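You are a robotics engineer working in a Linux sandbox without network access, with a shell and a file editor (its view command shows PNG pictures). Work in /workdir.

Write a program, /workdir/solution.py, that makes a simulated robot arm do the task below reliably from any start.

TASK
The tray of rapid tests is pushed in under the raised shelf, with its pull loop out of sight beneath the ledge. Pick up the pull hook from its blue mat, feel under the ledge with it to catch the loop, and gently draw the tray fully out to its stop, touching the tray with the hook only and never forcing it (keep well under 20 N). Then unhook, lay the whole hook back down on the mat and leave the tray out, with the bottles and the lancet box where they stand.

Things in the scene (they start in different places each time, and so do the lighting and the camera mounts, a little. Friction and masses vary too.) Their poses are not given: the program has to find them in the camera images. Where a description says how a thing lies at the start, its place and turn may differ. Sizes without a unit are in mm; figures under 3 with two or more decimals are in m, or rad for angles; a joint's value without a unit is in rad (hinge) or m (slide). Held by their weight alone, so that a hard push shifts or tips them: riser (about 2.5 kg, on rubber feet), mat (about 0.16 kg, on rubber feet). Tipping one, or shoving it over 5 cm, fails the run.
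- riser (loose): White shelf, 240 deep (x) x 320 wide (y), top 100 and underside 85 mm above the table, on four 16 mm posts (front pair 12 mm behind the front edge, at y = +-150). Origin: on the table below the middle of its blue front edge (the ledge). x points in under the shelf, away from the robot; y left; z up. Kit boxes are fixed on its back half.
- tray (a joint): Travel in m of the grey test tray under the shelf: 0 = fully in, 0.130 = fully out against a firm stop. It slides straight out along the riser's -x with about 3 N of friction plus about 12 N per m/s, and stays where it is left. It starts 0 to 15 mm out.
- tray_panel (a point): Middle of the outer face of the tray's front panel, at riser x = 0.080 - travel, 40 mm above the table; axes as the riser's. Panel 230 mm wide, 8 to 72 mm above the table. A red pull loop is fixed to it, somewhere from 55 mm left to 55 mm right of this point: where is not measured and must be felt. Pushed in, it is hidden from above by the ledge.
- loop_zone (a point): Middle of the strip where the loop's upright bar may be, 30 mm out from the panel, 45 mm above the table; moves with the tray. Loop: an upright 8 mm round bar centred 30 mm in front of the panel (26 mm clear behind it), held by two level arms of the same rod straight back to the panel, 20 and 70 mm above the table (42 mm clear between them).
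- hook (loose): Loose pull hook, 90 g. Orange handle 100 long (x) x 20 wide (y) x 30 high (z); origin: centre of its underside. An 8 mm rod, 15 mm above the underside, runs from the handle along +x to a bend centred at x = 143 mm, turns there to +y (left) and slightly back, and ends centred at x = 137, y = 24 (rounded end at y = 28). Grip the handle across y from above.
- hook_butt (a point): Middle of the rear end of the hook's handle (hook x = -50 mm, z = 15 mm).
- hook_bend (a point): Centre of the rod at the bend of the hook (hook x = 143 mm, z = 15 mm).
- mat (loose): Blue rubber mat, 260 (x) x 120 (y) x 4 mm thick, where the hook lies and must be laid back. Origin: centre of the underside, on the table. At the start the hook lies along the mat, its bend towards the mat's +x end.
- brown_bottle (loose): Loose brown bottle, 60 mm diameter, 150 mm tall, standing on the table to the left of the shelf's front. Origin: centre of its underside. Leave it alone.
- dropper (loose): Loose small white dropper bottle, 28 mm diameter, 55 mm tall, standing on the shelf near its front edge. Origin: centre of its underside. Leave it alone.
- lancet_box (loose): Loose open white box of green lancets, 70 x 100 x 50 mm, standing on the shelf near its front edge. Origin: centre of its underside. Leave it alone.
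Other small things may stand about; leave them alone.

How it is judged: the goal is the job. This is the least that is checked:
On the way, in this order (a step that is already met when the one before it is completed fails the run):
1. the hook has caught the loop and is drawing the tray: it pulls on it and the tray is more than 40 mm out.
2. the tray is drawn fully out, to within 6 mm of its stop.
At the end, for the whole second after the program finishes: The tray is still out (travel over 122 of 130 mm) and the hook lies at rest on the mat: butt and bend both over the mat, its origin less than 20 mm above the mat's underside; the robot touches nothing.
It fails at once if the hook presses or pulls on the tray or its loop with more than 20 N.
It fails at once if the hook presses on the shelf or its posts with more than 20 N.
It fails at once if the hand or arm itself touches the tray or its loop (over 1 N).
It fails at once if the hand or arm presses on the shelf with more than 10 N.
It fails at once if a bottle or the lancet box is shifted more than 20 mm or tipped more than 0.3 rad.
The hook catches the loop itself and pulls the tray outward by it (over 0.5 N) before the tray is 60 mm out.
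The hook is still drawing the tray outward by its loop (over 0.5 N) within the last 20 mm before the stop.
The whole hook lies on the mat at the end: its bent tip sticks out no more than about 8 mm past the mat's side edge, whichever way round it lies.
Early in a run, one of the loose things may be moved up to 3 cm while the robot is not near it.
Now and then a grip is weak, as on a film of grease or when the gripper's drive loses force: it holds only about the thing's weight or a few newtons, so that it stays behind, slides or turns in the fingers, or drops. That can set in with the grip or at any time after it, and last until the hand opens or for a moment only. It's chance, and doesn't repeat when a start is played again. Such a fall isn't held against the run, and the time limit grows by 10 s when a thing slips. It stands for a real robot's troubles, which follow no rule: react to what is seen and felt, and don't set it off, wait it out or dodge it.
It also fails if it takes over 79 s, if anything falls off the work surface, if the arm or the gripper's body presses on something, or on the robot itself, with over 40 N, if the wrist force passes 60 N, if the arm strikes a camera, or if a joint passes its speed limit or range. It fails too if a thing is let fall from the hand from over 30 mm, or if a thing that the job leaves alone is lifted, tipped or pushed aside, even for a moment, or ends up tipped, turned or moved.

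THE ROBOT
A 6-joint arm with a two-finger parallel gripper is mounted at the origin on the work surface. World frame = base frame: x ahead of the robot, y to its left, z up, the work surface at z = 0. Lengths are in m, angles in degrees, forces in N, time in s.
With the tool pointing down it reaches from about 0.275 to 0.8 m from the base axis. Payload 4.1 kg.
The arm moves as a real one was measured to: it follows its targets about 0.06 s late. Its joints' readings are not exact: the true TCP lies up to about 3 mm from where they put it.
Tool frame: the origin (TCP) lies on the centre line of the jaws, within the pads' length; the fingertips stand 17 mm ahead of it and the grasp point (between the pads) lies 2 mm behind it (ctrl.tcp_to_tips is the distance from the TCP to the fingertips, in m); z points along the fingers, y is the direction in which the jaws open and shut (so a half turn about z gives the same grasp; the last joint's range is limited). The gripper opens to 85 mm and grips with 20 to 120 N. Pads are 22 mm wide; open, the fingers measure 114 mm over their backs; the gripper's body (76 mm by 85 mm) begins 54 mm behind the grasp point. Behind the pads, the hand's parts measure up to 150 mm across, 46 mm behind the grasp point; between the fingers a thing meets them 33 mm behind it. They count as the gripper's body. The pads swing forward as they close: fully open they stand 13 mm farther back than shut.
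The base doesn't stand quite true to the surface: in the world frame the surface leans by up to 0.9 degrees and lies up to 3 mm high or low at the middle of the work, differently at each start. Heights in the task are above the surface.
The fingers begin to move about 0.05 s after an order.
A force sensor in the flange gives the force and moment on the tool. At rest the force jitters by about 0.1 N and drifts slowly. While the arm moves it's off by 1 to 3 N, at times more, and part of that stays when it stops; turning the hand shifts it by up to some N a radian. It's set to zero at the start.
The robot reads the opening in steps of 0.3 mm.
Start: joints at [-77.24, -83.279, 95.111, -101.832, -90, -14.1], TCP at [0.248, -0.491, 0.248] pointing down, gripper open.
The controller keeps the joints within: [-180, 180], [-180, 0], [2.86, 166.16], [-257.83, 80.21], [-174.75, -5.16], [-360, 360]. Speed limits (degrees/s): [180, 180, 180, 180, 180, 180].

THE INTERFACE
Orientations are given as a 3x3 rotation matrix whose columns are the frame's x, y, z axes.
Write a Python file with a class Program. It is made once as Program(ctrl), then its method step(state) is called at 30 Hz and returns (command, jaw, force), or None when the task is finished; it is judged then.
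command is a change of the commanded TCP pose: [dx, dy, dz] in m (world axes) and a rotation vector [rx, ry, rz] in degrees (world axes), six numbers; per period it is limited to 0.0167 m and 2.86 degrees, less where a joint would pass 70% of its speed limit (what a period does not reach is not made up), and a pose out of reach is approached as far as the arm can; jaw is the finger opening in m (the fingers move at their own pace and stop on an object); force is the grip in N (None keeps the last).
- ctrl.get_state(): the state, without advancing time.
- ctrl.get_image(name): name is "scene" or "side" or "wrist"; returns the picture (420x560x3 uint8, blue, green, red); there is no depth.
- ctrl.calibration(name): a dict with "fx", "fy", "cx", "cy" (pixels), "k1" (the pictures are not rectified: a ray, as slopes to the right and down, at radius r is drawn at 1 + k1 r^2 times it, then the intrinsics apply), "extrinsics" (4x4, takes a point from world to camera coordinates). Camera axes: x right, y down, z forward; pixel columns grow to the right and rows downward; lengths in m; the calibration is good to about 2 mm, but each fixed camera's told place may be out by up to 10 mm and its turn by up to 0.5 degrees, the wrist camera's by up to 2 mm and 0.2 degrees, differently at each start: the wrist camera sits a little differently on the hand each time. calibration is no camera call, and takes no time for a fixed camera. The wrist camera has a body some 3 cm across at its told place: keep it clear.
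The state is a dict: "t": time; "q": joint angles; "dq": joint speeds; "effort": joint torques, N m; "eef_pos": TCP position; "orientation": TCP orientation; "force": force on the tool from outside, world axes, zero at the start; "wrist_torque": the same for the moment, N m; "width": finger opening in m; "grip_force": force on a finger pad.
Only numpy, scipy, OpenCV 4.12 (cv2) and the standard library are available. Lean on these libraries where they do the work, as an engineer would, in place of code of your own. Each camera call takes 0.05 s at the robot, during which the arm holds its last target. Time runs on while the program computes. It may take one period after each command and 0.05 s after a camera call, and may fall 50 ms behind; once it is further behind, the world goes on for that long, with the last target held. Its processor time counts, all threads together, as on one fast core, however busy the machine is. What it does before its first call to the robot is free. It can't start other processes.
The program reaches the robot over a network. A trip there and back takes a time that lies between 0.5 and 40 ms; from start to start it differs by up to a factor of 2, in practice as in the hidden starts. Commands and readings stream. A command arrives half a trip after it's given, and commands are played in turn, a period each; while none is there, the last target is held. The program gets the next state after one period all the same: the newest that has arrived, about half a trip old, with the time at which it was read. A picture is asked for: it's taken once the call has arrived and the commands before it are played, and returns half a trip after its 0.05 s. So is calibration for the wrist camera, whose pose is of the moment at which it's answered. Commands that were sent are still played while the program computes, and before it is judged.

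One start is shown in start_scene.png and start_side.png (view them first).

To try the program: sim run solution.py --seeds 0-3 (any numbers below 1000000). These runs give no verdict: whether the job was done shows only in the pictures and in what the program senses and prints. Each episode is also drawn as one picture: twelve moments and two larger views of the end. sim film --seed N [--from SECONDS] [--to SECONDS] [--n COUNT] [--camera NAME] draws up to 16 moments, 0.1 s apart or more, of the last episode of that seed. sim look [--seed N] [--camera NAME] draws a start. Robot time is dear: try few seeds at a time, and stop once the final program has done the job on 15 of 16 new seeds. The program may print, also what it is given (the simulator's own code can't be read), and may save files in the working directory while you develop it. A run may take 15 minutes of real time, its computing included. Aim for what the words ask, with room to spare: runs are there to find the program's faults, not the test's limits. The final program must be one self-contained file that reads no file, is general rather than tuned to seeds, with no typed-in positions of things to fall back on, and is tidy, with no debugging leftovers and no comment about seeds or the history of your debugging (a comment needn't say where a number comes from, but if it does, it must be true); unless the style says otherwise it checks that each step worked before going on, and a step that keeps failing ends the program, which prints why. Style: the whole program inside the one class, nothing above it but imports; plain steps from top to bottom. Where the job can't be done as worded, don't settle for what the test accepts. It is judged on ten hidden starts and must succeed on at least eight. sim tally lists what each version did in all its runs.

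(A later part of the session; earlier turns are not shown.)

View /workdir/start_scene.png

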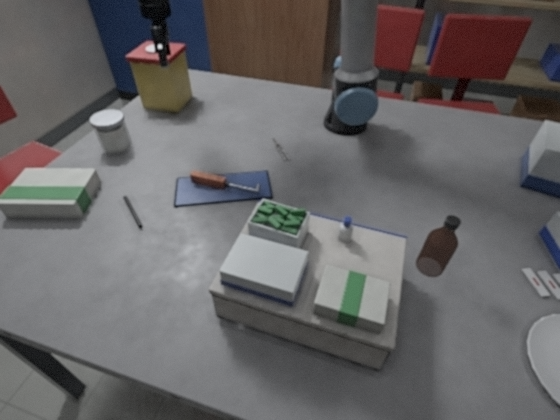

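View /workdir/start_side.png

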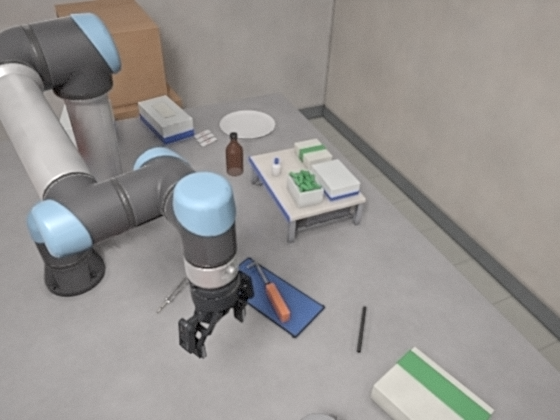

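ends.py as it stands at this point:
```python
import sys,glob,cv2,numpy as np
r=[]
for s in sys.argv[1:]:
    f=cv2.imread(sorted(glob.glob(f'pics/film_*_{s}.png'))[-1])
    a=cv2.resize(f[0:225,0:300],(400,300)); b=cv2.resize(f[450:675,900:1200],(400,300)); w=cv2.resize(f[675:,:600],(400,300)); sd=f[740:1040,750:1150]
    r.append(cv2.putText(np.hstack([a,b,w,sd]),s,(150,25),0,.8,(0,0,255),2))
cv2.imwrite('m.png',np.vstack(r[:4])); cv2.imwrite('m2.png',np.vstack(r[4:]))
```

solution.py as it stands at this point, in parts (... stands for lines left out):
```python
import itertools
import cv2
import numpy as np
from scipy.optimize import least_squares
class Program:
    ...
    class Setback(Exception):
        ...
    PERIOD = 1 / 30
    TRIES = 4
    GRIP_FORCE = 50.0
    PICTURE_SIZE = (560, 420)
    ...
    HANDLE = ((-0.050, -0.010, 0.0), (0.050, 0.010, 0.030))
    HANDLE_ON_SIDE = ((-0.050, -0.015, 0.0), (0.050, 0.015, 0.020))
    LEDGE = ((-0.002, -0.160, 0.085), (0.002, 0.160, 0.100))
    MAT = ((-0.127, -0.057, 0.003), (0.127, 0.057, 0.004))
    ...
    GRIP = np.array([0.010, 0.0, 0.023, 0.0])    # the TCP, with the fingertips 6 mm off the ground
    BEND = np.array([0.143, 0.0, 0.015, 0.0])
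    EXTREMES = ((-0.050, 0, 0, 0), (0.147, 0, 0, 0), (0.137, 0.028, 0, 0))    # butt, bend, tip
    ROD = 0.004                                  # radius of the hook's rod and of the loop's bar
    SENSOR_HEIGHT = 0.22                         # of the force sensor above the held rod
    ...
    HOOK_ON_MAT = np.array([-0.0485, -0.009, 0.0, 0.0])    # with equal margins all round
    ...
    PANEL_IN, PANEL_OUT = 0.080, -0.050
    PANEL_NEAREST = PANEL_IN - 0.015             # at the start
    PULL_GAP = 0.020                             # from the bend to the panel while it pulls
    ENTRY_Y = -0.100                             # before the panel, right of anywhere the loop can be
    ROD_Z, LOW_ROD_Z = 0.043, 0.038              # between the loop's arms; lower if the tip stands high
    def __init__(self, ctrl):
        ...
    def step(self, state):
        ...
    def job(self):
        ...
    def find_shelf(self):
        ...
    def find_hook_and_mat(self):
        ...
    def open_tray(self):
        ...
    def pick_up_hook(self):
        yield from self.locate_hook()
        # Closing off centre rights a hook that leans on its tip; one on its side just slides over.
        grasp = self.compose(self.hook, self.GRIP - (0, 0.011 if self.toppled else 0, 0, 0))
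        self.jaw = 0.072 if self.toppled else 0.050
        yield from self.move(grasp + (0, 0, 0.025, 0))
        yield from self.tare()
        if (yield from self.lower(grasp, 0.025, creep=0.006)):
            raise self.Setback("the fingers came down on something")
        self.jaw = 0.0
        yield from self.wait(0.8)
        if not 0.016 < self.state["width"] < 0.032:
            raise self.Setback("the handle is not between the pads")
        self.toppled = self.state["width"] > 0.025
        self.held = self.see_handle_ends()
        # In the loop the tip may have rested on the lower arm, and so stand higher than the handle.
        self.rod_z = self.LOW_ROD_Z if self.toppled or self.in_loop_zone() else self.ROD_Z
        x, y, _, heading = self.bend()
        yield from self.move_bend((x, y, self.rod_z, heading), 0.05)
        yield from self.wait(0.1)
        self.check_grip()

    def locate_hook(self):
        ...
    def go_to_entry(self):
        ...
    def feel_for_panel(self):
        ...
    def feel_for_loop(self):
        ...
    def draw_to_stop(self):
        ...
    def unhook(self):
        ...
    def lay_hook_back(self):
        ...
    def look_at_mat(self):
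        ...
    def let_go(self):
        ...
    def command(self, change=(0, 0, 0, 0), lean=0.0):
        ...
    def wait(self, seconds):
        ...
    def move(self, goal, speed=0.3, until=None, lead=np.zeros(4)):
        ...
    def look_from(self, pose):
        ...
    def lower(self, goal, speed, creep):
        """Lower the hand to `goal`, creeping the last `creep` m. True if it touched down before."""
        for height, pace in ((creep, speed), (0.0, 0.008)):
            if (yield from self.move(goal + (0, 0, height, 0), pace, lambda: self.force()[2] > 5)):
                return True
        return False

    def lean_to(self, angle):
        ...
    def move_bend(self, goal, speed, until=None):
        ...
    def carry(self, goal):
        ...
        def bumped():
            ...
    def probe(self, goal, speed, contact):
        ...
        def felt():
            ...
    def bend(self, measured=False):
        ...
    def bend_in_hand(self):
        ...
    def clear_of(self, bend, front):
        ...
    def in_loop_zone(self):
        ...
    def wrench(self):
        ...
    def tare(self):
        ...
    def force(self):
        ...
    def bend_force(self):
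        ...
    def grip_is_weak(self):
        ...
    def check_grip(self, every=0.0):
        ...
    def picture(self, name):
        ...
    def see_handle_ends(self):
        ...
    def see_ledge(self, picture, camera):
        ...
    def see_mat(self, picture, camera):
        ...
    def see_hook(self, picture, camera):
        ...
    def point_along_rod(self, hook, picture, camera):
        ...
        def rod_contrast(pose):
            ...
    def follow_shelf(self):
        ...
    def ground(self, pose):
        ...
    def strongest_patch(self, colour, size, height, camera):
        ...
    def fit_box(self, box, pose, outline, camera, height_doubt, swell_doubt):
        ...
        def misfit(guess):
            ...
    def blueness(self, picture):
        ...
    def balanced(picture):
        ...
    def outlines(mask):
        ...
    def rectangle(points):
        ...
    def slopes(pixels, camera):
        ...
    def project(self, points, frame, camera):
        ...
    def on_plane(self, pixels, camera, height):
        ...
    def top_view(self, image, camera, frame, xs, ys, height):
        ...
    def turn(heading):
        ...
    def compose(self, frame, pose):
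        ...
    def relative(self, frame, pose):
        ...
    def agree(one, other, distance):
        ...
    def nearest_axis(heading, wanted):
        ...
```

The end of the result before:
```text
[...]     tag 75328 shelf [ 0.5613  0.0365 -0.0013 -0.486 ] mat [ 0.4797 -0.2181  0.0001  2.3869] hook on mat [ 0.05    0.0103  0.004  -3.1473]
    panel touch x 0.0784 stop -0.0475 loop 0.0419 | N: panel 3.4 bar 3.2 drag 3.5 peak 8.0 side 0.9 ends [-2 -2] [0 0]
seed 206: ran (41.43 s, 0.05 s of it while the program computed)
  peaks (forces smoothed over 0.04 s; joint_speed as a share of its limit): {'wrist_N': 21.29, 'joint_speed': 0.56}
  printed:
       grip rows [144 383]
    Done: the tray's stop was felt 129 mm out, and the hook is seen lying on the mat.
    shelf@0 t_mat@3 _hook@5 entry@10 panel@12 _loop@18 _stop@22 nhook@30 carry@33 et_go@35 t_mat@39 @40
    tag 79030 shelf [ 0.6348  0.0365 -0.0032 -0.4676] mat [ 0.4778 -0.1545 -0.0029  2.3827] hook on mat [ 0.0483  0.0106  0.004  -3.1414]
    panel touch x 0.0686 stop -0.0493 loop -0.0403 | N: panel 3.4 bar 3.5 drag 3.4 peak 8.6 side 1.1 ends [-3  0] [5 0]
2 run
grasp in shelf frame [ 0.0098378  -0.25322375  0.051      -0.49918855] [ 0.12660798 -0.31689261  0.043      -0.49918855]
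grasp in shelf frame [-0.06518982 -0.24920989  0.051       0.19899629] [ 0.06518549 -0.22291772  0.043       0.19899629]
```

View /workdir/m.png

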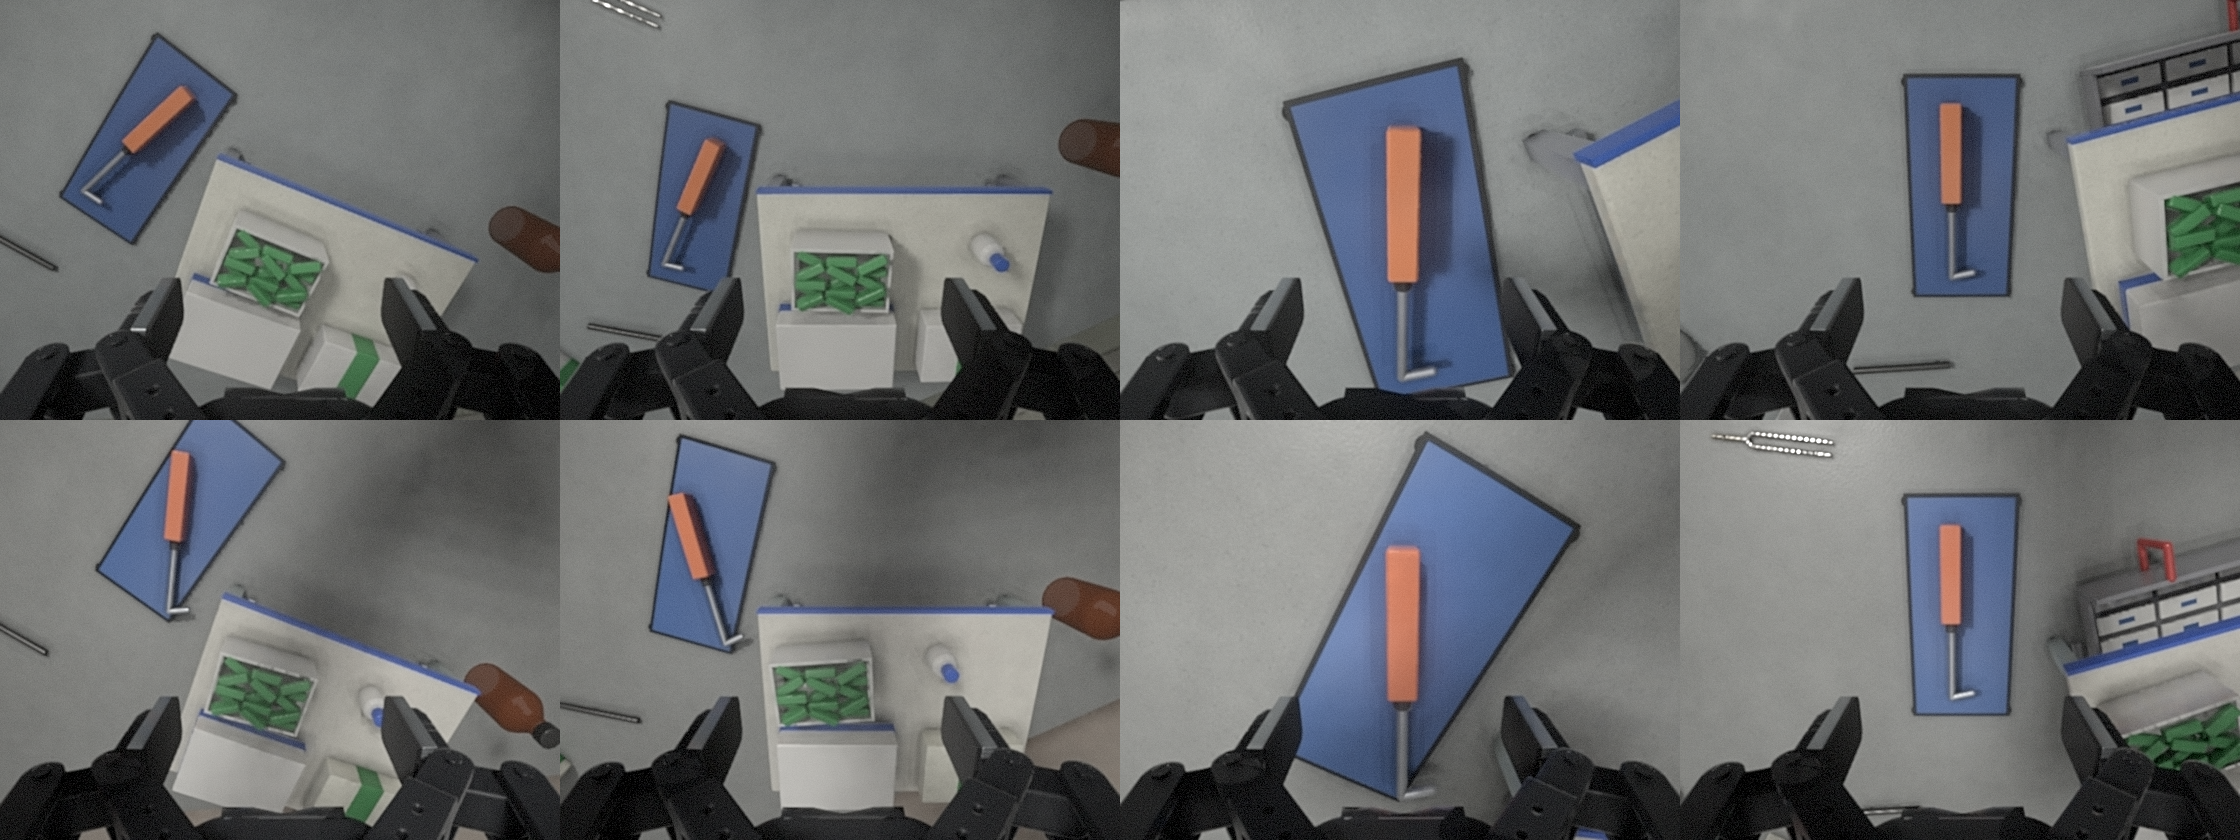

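```bash
cd /workdir; python3 - <<'E'
import pickle,numpy as np
np.set_printoptions(precision=1,suppress=True)
for t in ('79030','75328'):
    D=pickle.load(open(f'd/r_{t}.pk','rb')); L=D['log']
    f=np.array([np.linalg.norm(l['force']-l['zero'][:3])*(l['hand'][2]<.06) for l in L]); i=f.argmax()
    g=[l for l in L if 'pick_up' in l['ph']]; print('pick z',min(l['hand'][2] for l in g))
    for l in L[i-4:i+3]: print(t,round(l['t'],2),l['ph'],l['force']-l['zero'][:3],round(l['eef_pos'][2],4),round(l['hand'][2],4))
E
```

```text
pick z 0.02495106718516023
79030 37.62 lay_hook_back/let_go/lower [ 1.2 -0.1  1.1] 0.0254 0.0247
79030 37.65 lay_hook_back/let_go/lower [0.8 0.1 1.3] 0.0252 0.0245
79030 37.68 lay_hook_back/let_go/lower [0.3 0.2 2.4] 0.0249 0.0242
79030 37.72 lay_hook_back/let_go [-6.3  3.9 16.8] 0.0247 0.0242
79030 37.75 lay_hook_back/let_go [-10.    5.8  24.4] 0.0247 0.0242
79030 37.78 lay_hook_back/let_go [-3.6  2.  11.7] 0.0247 0.0242
79030 37.82 lay_hook_back/let_go [0.5 0.1 2.4] 0.0245 0.0242
pick z 0.027649658555590356
75328 45.72 lay_hook_back/let_go/lower [0.3 0.1 1.3] 0.0284 0.0277
75328 45.75 lay_hook_back/let_go/lower [0.6 0.2 1.6] 0.0281 0.0274
75328 45.78 lay_hook_back/let_go/lower [ 0.2 -0.   2.1] 0.0278 0.0272
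75328 45.82 lay_hook_back/let_go [-3.7  2.8 14.2] 0.0277 0.0272
75328 45.85 lay_hook_back/let_go [-5.   3.6 18.2] 0.0276 0.0272
75328 45.88 lay_hook_back/let_go [-0.6  0.6  7.2] 0.0276 0.0272
75328 45.92 lay_hook_back/let_go [0.6 0.2 1.8] 0.0274 0.0272
```

```bash
cd /workdir; sed -i 's/(0.0, 0.008)):/(0.0, 0.005)):/; s/self.force()\[2\] > 5))/self.force()[2] > 4))/; s/0.025, creep=0.006/0.025, creep=0.005/' solution.py; grep -n "0.005)):\|> 4))\|creep=" solution.py; sim run solution.py --seeds 300-307 | grep -v drawn; python3 ends.py 300 301 302 303 304 305 306 307
```

View /workdir/m.png

View /workdir/m2.png

```text
144:        if (yield from self.lower(grasp, 0.025, creep=0.005)):
285:                yield from self.lower(self.compose(self.hook, self.GRIP - (0, 0, 0.004, 0)), 0.015, creep=0.008)
325:        for height, pace in ((creep, speed), (0.0, 0.005)):
326:            if (yield from self.move(goal + (0, 0, height, 0), pace, lambda: self.force()[2] > 4)):
seed 300: ran (47.95 s)
  peaks (forces smoothed over 0.04 s; joint_speed as a share of its limit): {'wrist_N': 7.93, 'joint_speed': 0.48}
  printed:
    Done: the tray's stop was felt 129 mm out, and the hook is seen lying on the mat.
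seed 301: ran (63.92 s)
  peaks (forces smoothed over 0.04 s; joint_speed as a share of its limit): {'wrist_N': 6.48, 'joint_speed': 0.5}
  printed:
    32.5 s, open_tray: the hook has slipped in the fingers
    Done: the tray's stop was felt 128 mm out, and the hook is seen lying on the mat.
seed 302: ran (47.59 s)
  peaks (forces smoothed over 0.04 s; joint_speed as a share of its limit): {'wrist_N': 6.95, 'joint_speed': 0.55}
  printed:
    Done: the tray's stop was felt 128 mm out, and the hook is seen lying on the mat.
seed 303: ran (43.34 s)
  peaks (forces smoothed over 0.04 s; joint_speed as a share of its limit): {'wrist_N': 8.54, 'joint_speed': 0.53}
  printed:
    Done: the tray's stop was felt 129 mm out, and the hook is seen lying on the mat.
seed 304: ran (54.69 s)
  peaks (forces smoothed over 0.04 s; joint_speed as a share of its limit): {'wrist_N': 9.72, 'joint_speed': 0.48}
  printed:
    Done: the tray's stop was felt 129 mm out, and the hook is seen lying on the mat.
seed 305: ran (46.99 s)
  peaks (forces smoothed over 0.04 s; joint_speed as a share of its limit): {'wrist_N': 9.08, 'joint_speed': 0.51}
  printed:
    Done: the tray's stop was felt 128 mm out, and the hook is seen lying on the mat.
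seed 306: ran (46.99 s)
  peaks (forces smoothed over 0.04 s; joint_speed as a share of its limit): {'wrist_N': 8.0, 'joint_speed': 0.59}
  printed:
    Done: the tray's stop was felt 129 mm out, and the hook is seen lying on the mat.
seed 307: ran (45.93 s)
  peaks (forces smoothed over 0.04 s; joint_speed as a share of its limit): {'wrist_N': 6.96, 'joint_speed': 0.46}
  printed:
    Done: the tray's stop was felt 127 mm out, and the hook is seen lying on the mat.
8 run
```

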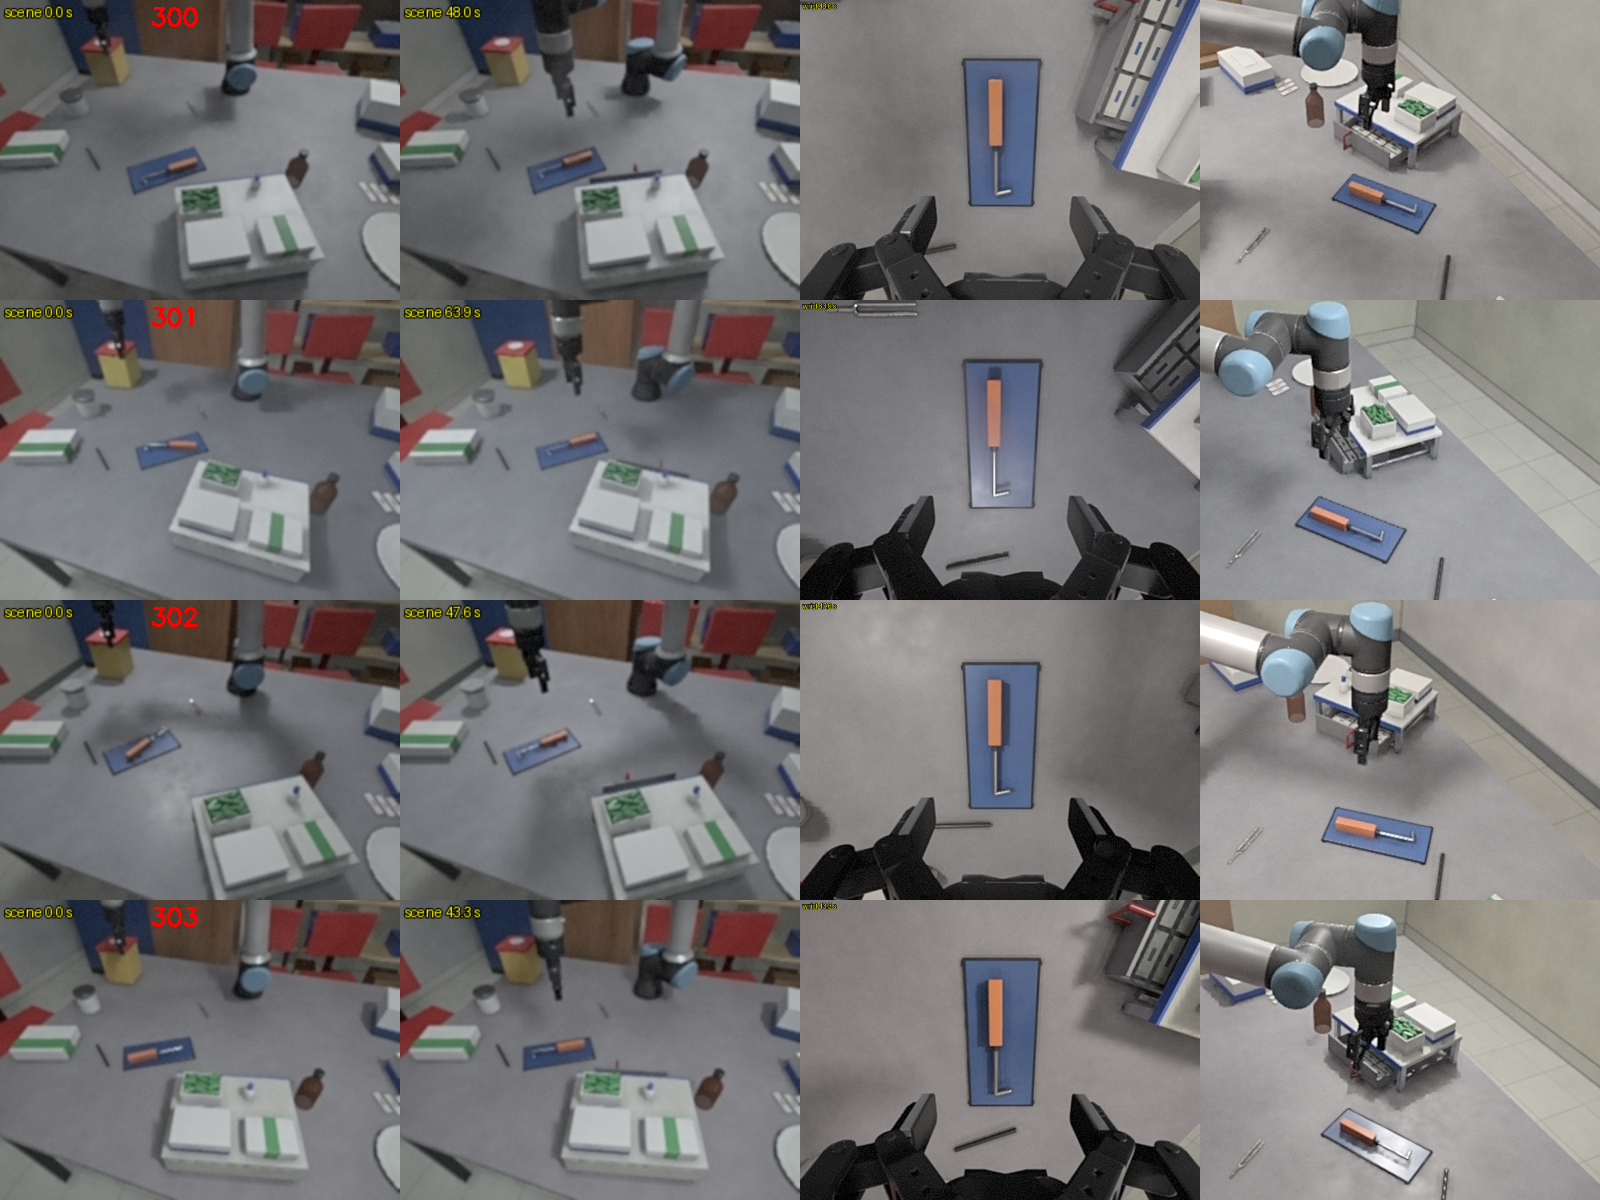

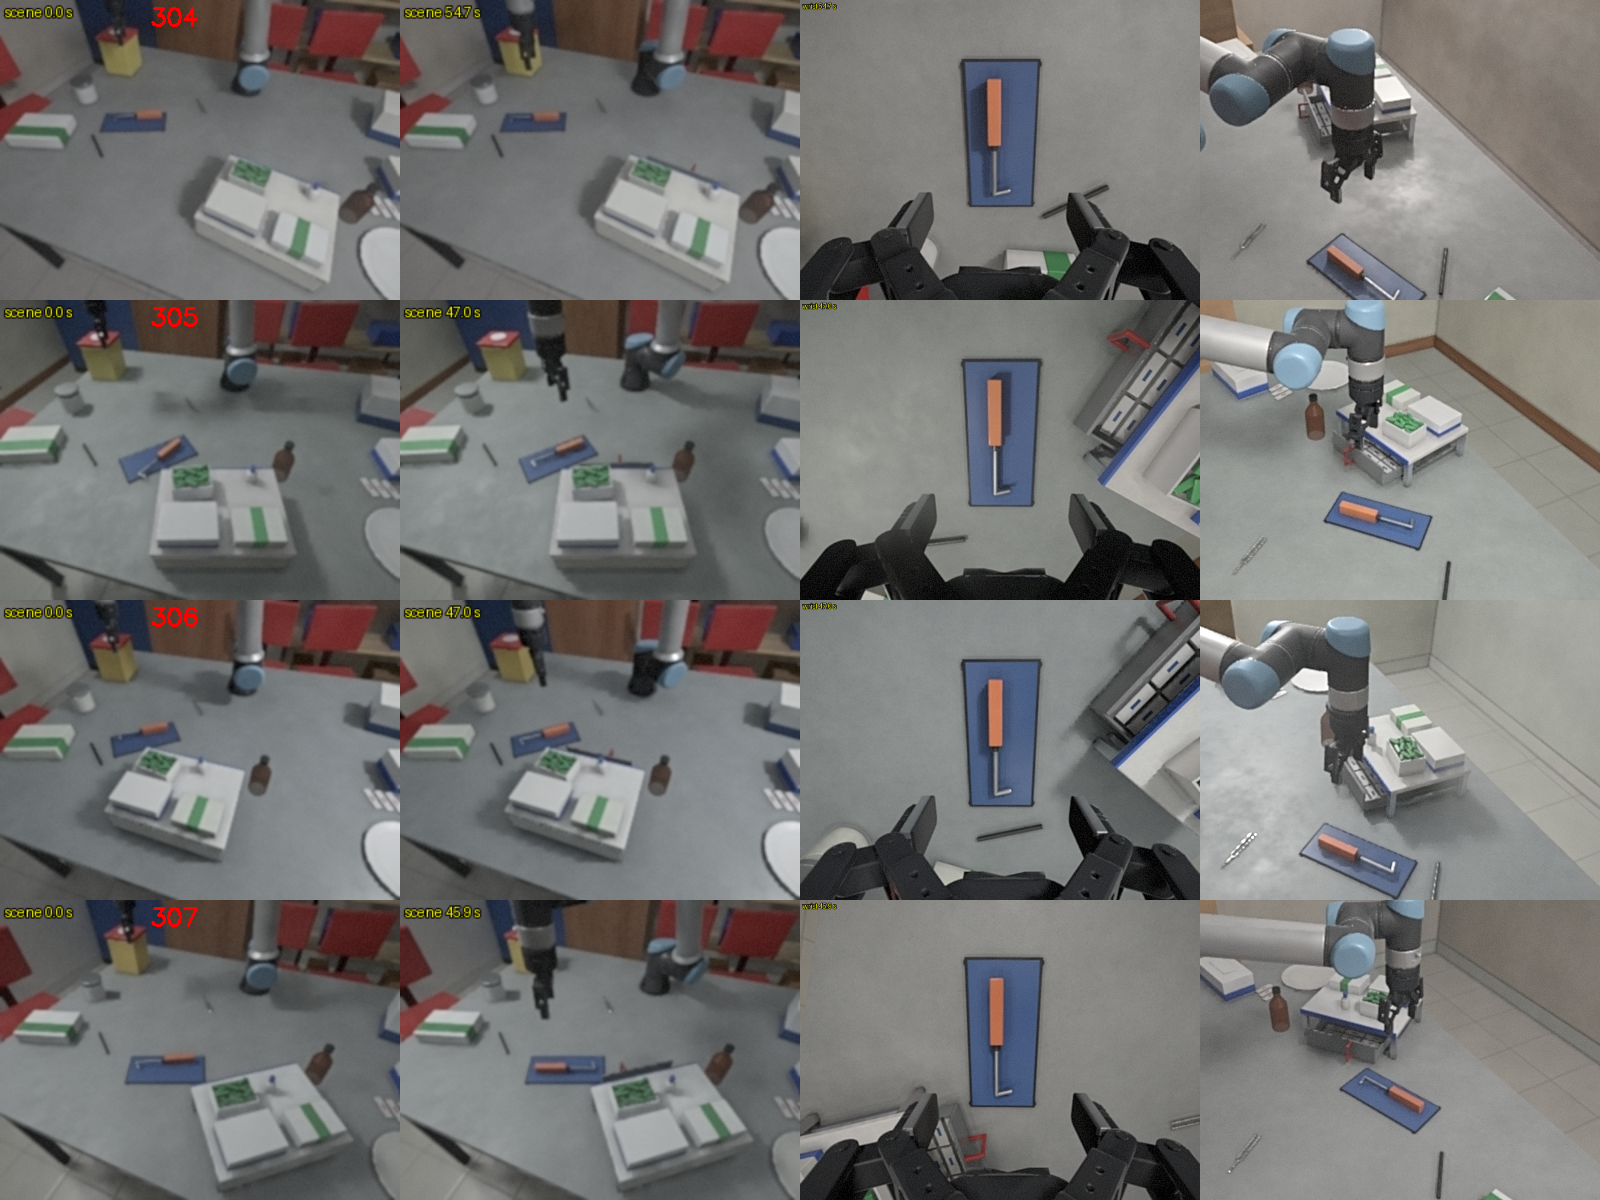

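```bash
cd /workdir; sim run solution.py --seeds 308-315 | grep -v drawn; python3 ends.py 308 309 310 311 312 313 314 315
```

View /workdir/m.png

View /workdir/m2.png

```text
seed 308: ran (45.63 s)
  peaks (forces smoothed over 0.04 s; joint_speed as a share of its limit): {'wrist_N': 7.77, 'joint_speed': 0.55}
  printed:
    Done: the tray's stop was felt 128 mm out, and the hook is seen lying on the mat.
seed 309: ran (49.38 s)
  peaks (forces smoothed over 0.04 s; joint_speed as a share of its limit): {'wrist_N': 7.15, 'joint_speed': 0.53}
  printed:
    Done: the tray's stop was felt 128 mm out, and the hook is seen lying on the mat.
seed 310: ran (45.23 s)
  peaks (forces smoothed over 0.04 s; joint_speed as a share of its limit): {'wrist_N': 9.56, 'joint_speed': 0.55}
  printed:
    Done: the tray's stop was felt 129 mm out, and the hook is seen lying on the mat.
seed 311: ran (56.36 s)
  peaks (forces smoothed over 0.04 s; joint_speed as a share of its limit): {'wrist_N': 10.94, 'joint_speed': 0.57}
  printed:
    10.3 s, open_tray: the hook has slipped in the fingers
    Done: the tray's stop was felt 128 mm out, and the hook is seen lying on the mat.
seed 312: ran (49.1 s)
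  peaks (forces smoothed over 0.04 s; joint_speed as a share of its limit): {'wrist_N': 7.3, 'joint_speed': 0.57}
  printed:
    Done: the tray's stop was felt 133 mm out, and the hook is seen lying on the mat.
seed 313: ran (43.81 s)
  peaks (forces smoothed over 0.04 s; joint_speed as a share of its limit): {'wrist_N': 8.27, 'joint_speed': 0.62}
  printed:
    Done: the tray's stop was felt 128 mm out, and the hook is seen lying on the mat.
seed 314: ran (44.71 s)
  peaks (forces smoothed over 0.04 s; joint_speed as a share of its limit): {'wrist_N': 11.85, 'joint_speed': 0.59}
  printed:
    Done: the tray's stop was felt 129 mm out, and the hook is seen lying on the mat.
seed 315: ran (47.91 s)
  peaks (forces smoothed over 0.04 s; joint_speed as a share of its limit): {'wrist_N': 8.95, 'joint_speed': 0.5}
  printed:
    Done: the tray's stop was felt 129 mm out, and the hook is seen lying on the mat.
8 run
```

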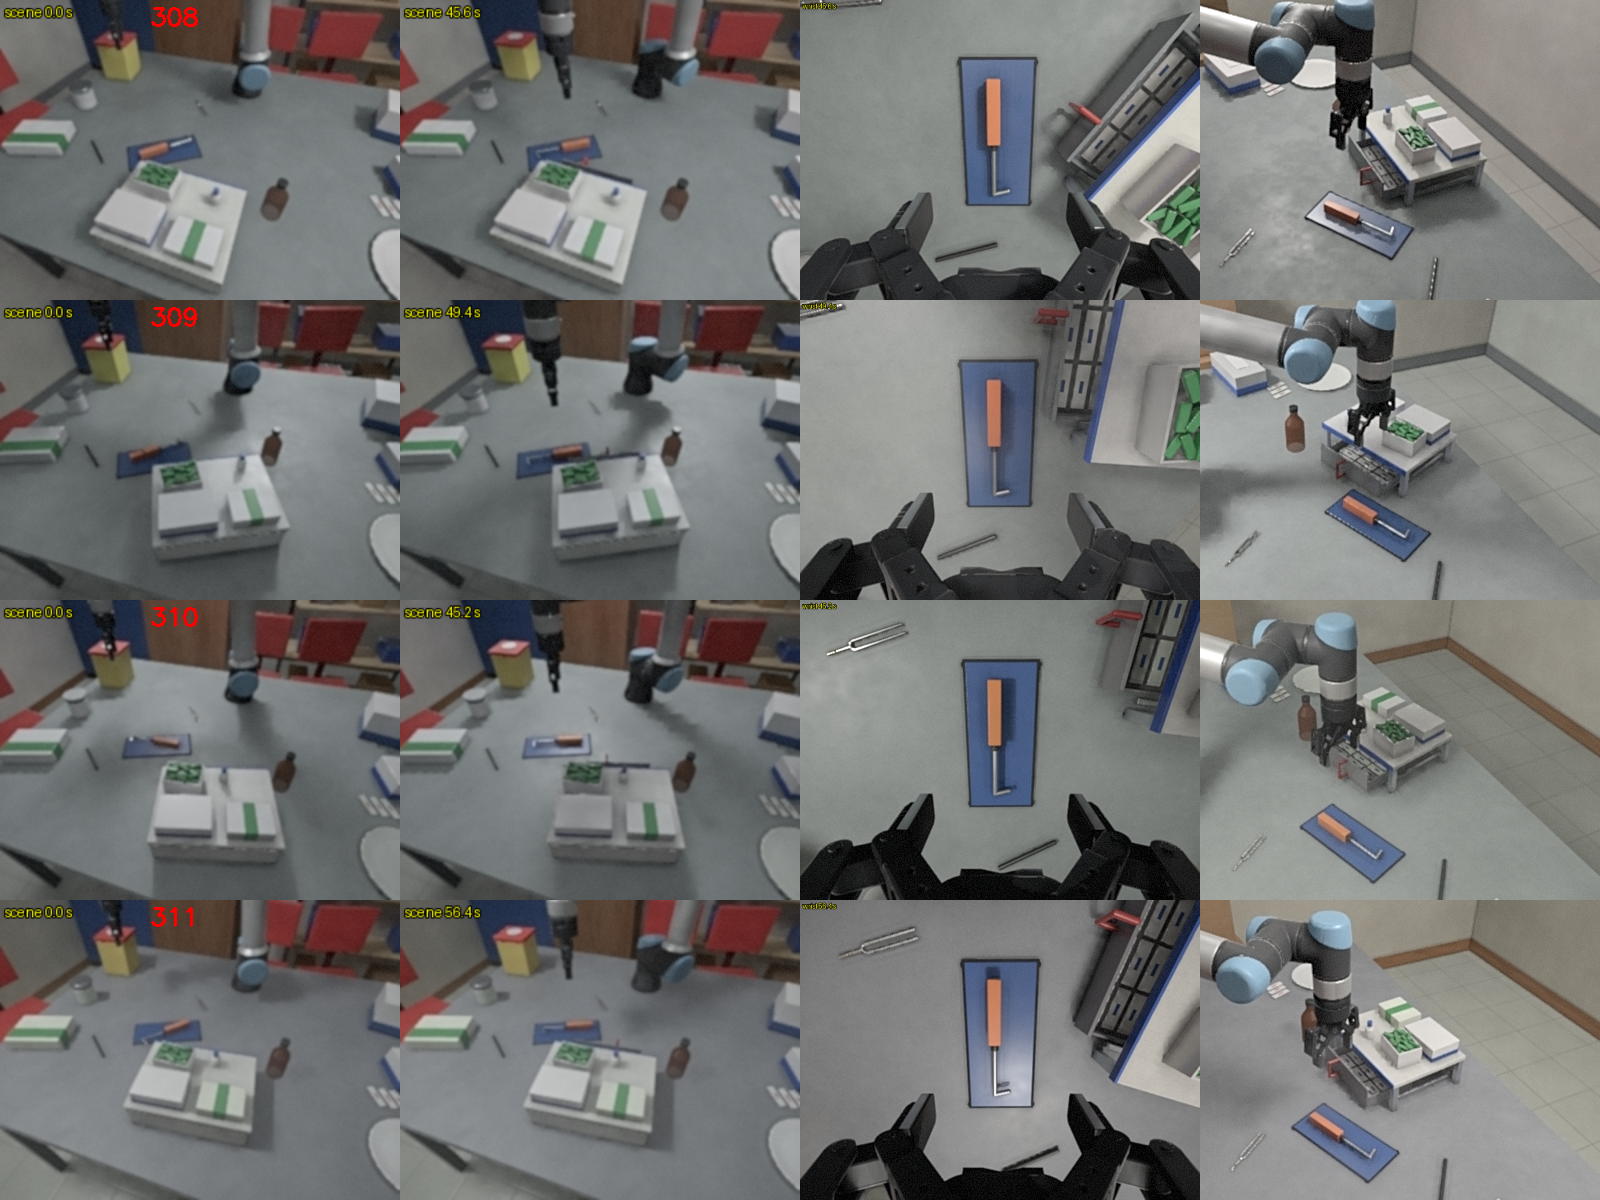

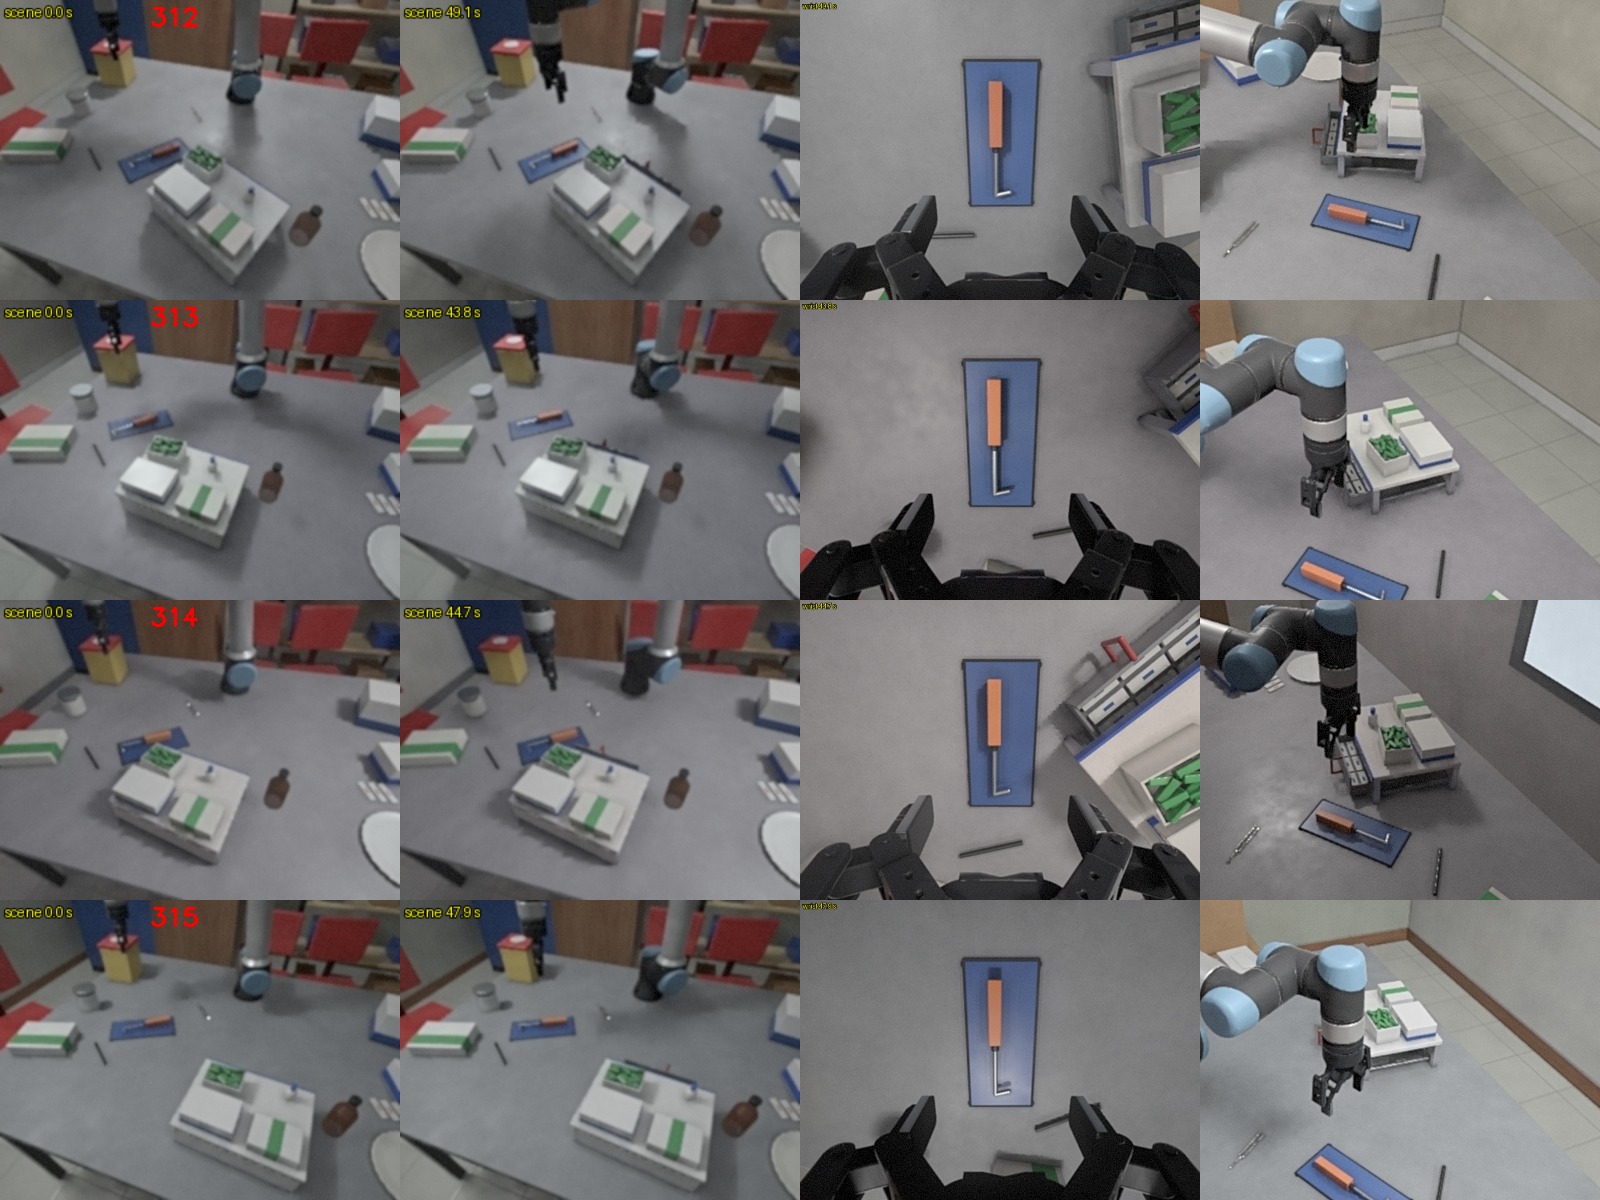

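```bash
cd /workdir; sim tally; rm -rf d __pycache__ dev.py devtail.py probe?.py off*.py v?.py v_before.py plot.py pics.py held.py drop.py ends.py m.png m2.png m3.png; ls; grep -n -i "seed\|debug\|open(" solution.py; wc -l solution.py; sha256sum solution.py | cut -c1-12
```

```text
versions 1-5: 12 runs
version 6, dev.py: 8 runs, on seeds 4-11; peak wrist force 69 N, highest fall 0 mm, largest shift of a thing to be left alone 0 mm
version 7, dev.py: 6 runs, on seeds 4-9; peak wrist force 43 N, highest fall 16 mm, largest shift of a thing to be left alone 0 mm
version 8, dev.py: 5 runs, on seeds 4,6-9; peak wrist force 17 N, highest fall 17 mm, largest shift of a thing to be left alone 0 mm
version 9, dev.py: 4 runs, on seeds 2,9-11; peak wrist force 16 N, highest fall 16 mm, largest shift of a thing to be left alone 0 mm
version 10, dev.py: 2 runs, on seeds 7,11; peak wrist force 15 N, highest fall 16 mm, largest shift of a thing to be left alone 0 mm
version 11, dev.py: 4 runs, on seeds 7,12-14; peak wrist force 15 N, highest fall 11 mm, largest shift of a thing to be left alone 0 mm
version 12, dev.py: 1 runs, on seeds 7; peak wrist force 15 N, highest fall 11 mm, largest shift of a thing to be left alone 0 mm
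version 13, dev.py: 1 runs, on seeds 7; peak wrist force 14 N, highest fall 15 mm, largest shift of a thing to be left alone 0 mm
version 14, solution.py: 8 runs, on seeds 100-107; peak wrist force 18 N, highest fall 1 mm, largest shift of a thing to be left alone 0 mm
version 15, solution.py: 8 runs, on seeds 200-207; peak wrist force 15 N, highest fall 0 mm, largest shift of a thing to be left alone 0 mm
version 16, dev.py: 2 runs, on seeds 203,206; peak wrist force 21 N, highest fall 0 mm, largest shift of a thing to be left alone 0 mm
version 17, solution.py as it stands: 16 runs, on seeds 300-315; peak wrist force 12 N, highest fall 1 mm, largest shift of a thing to be left alone 0 mm
pics
solution.py
start_scene.png
start_side.png
627 solution.py
c888eb4d9766
```

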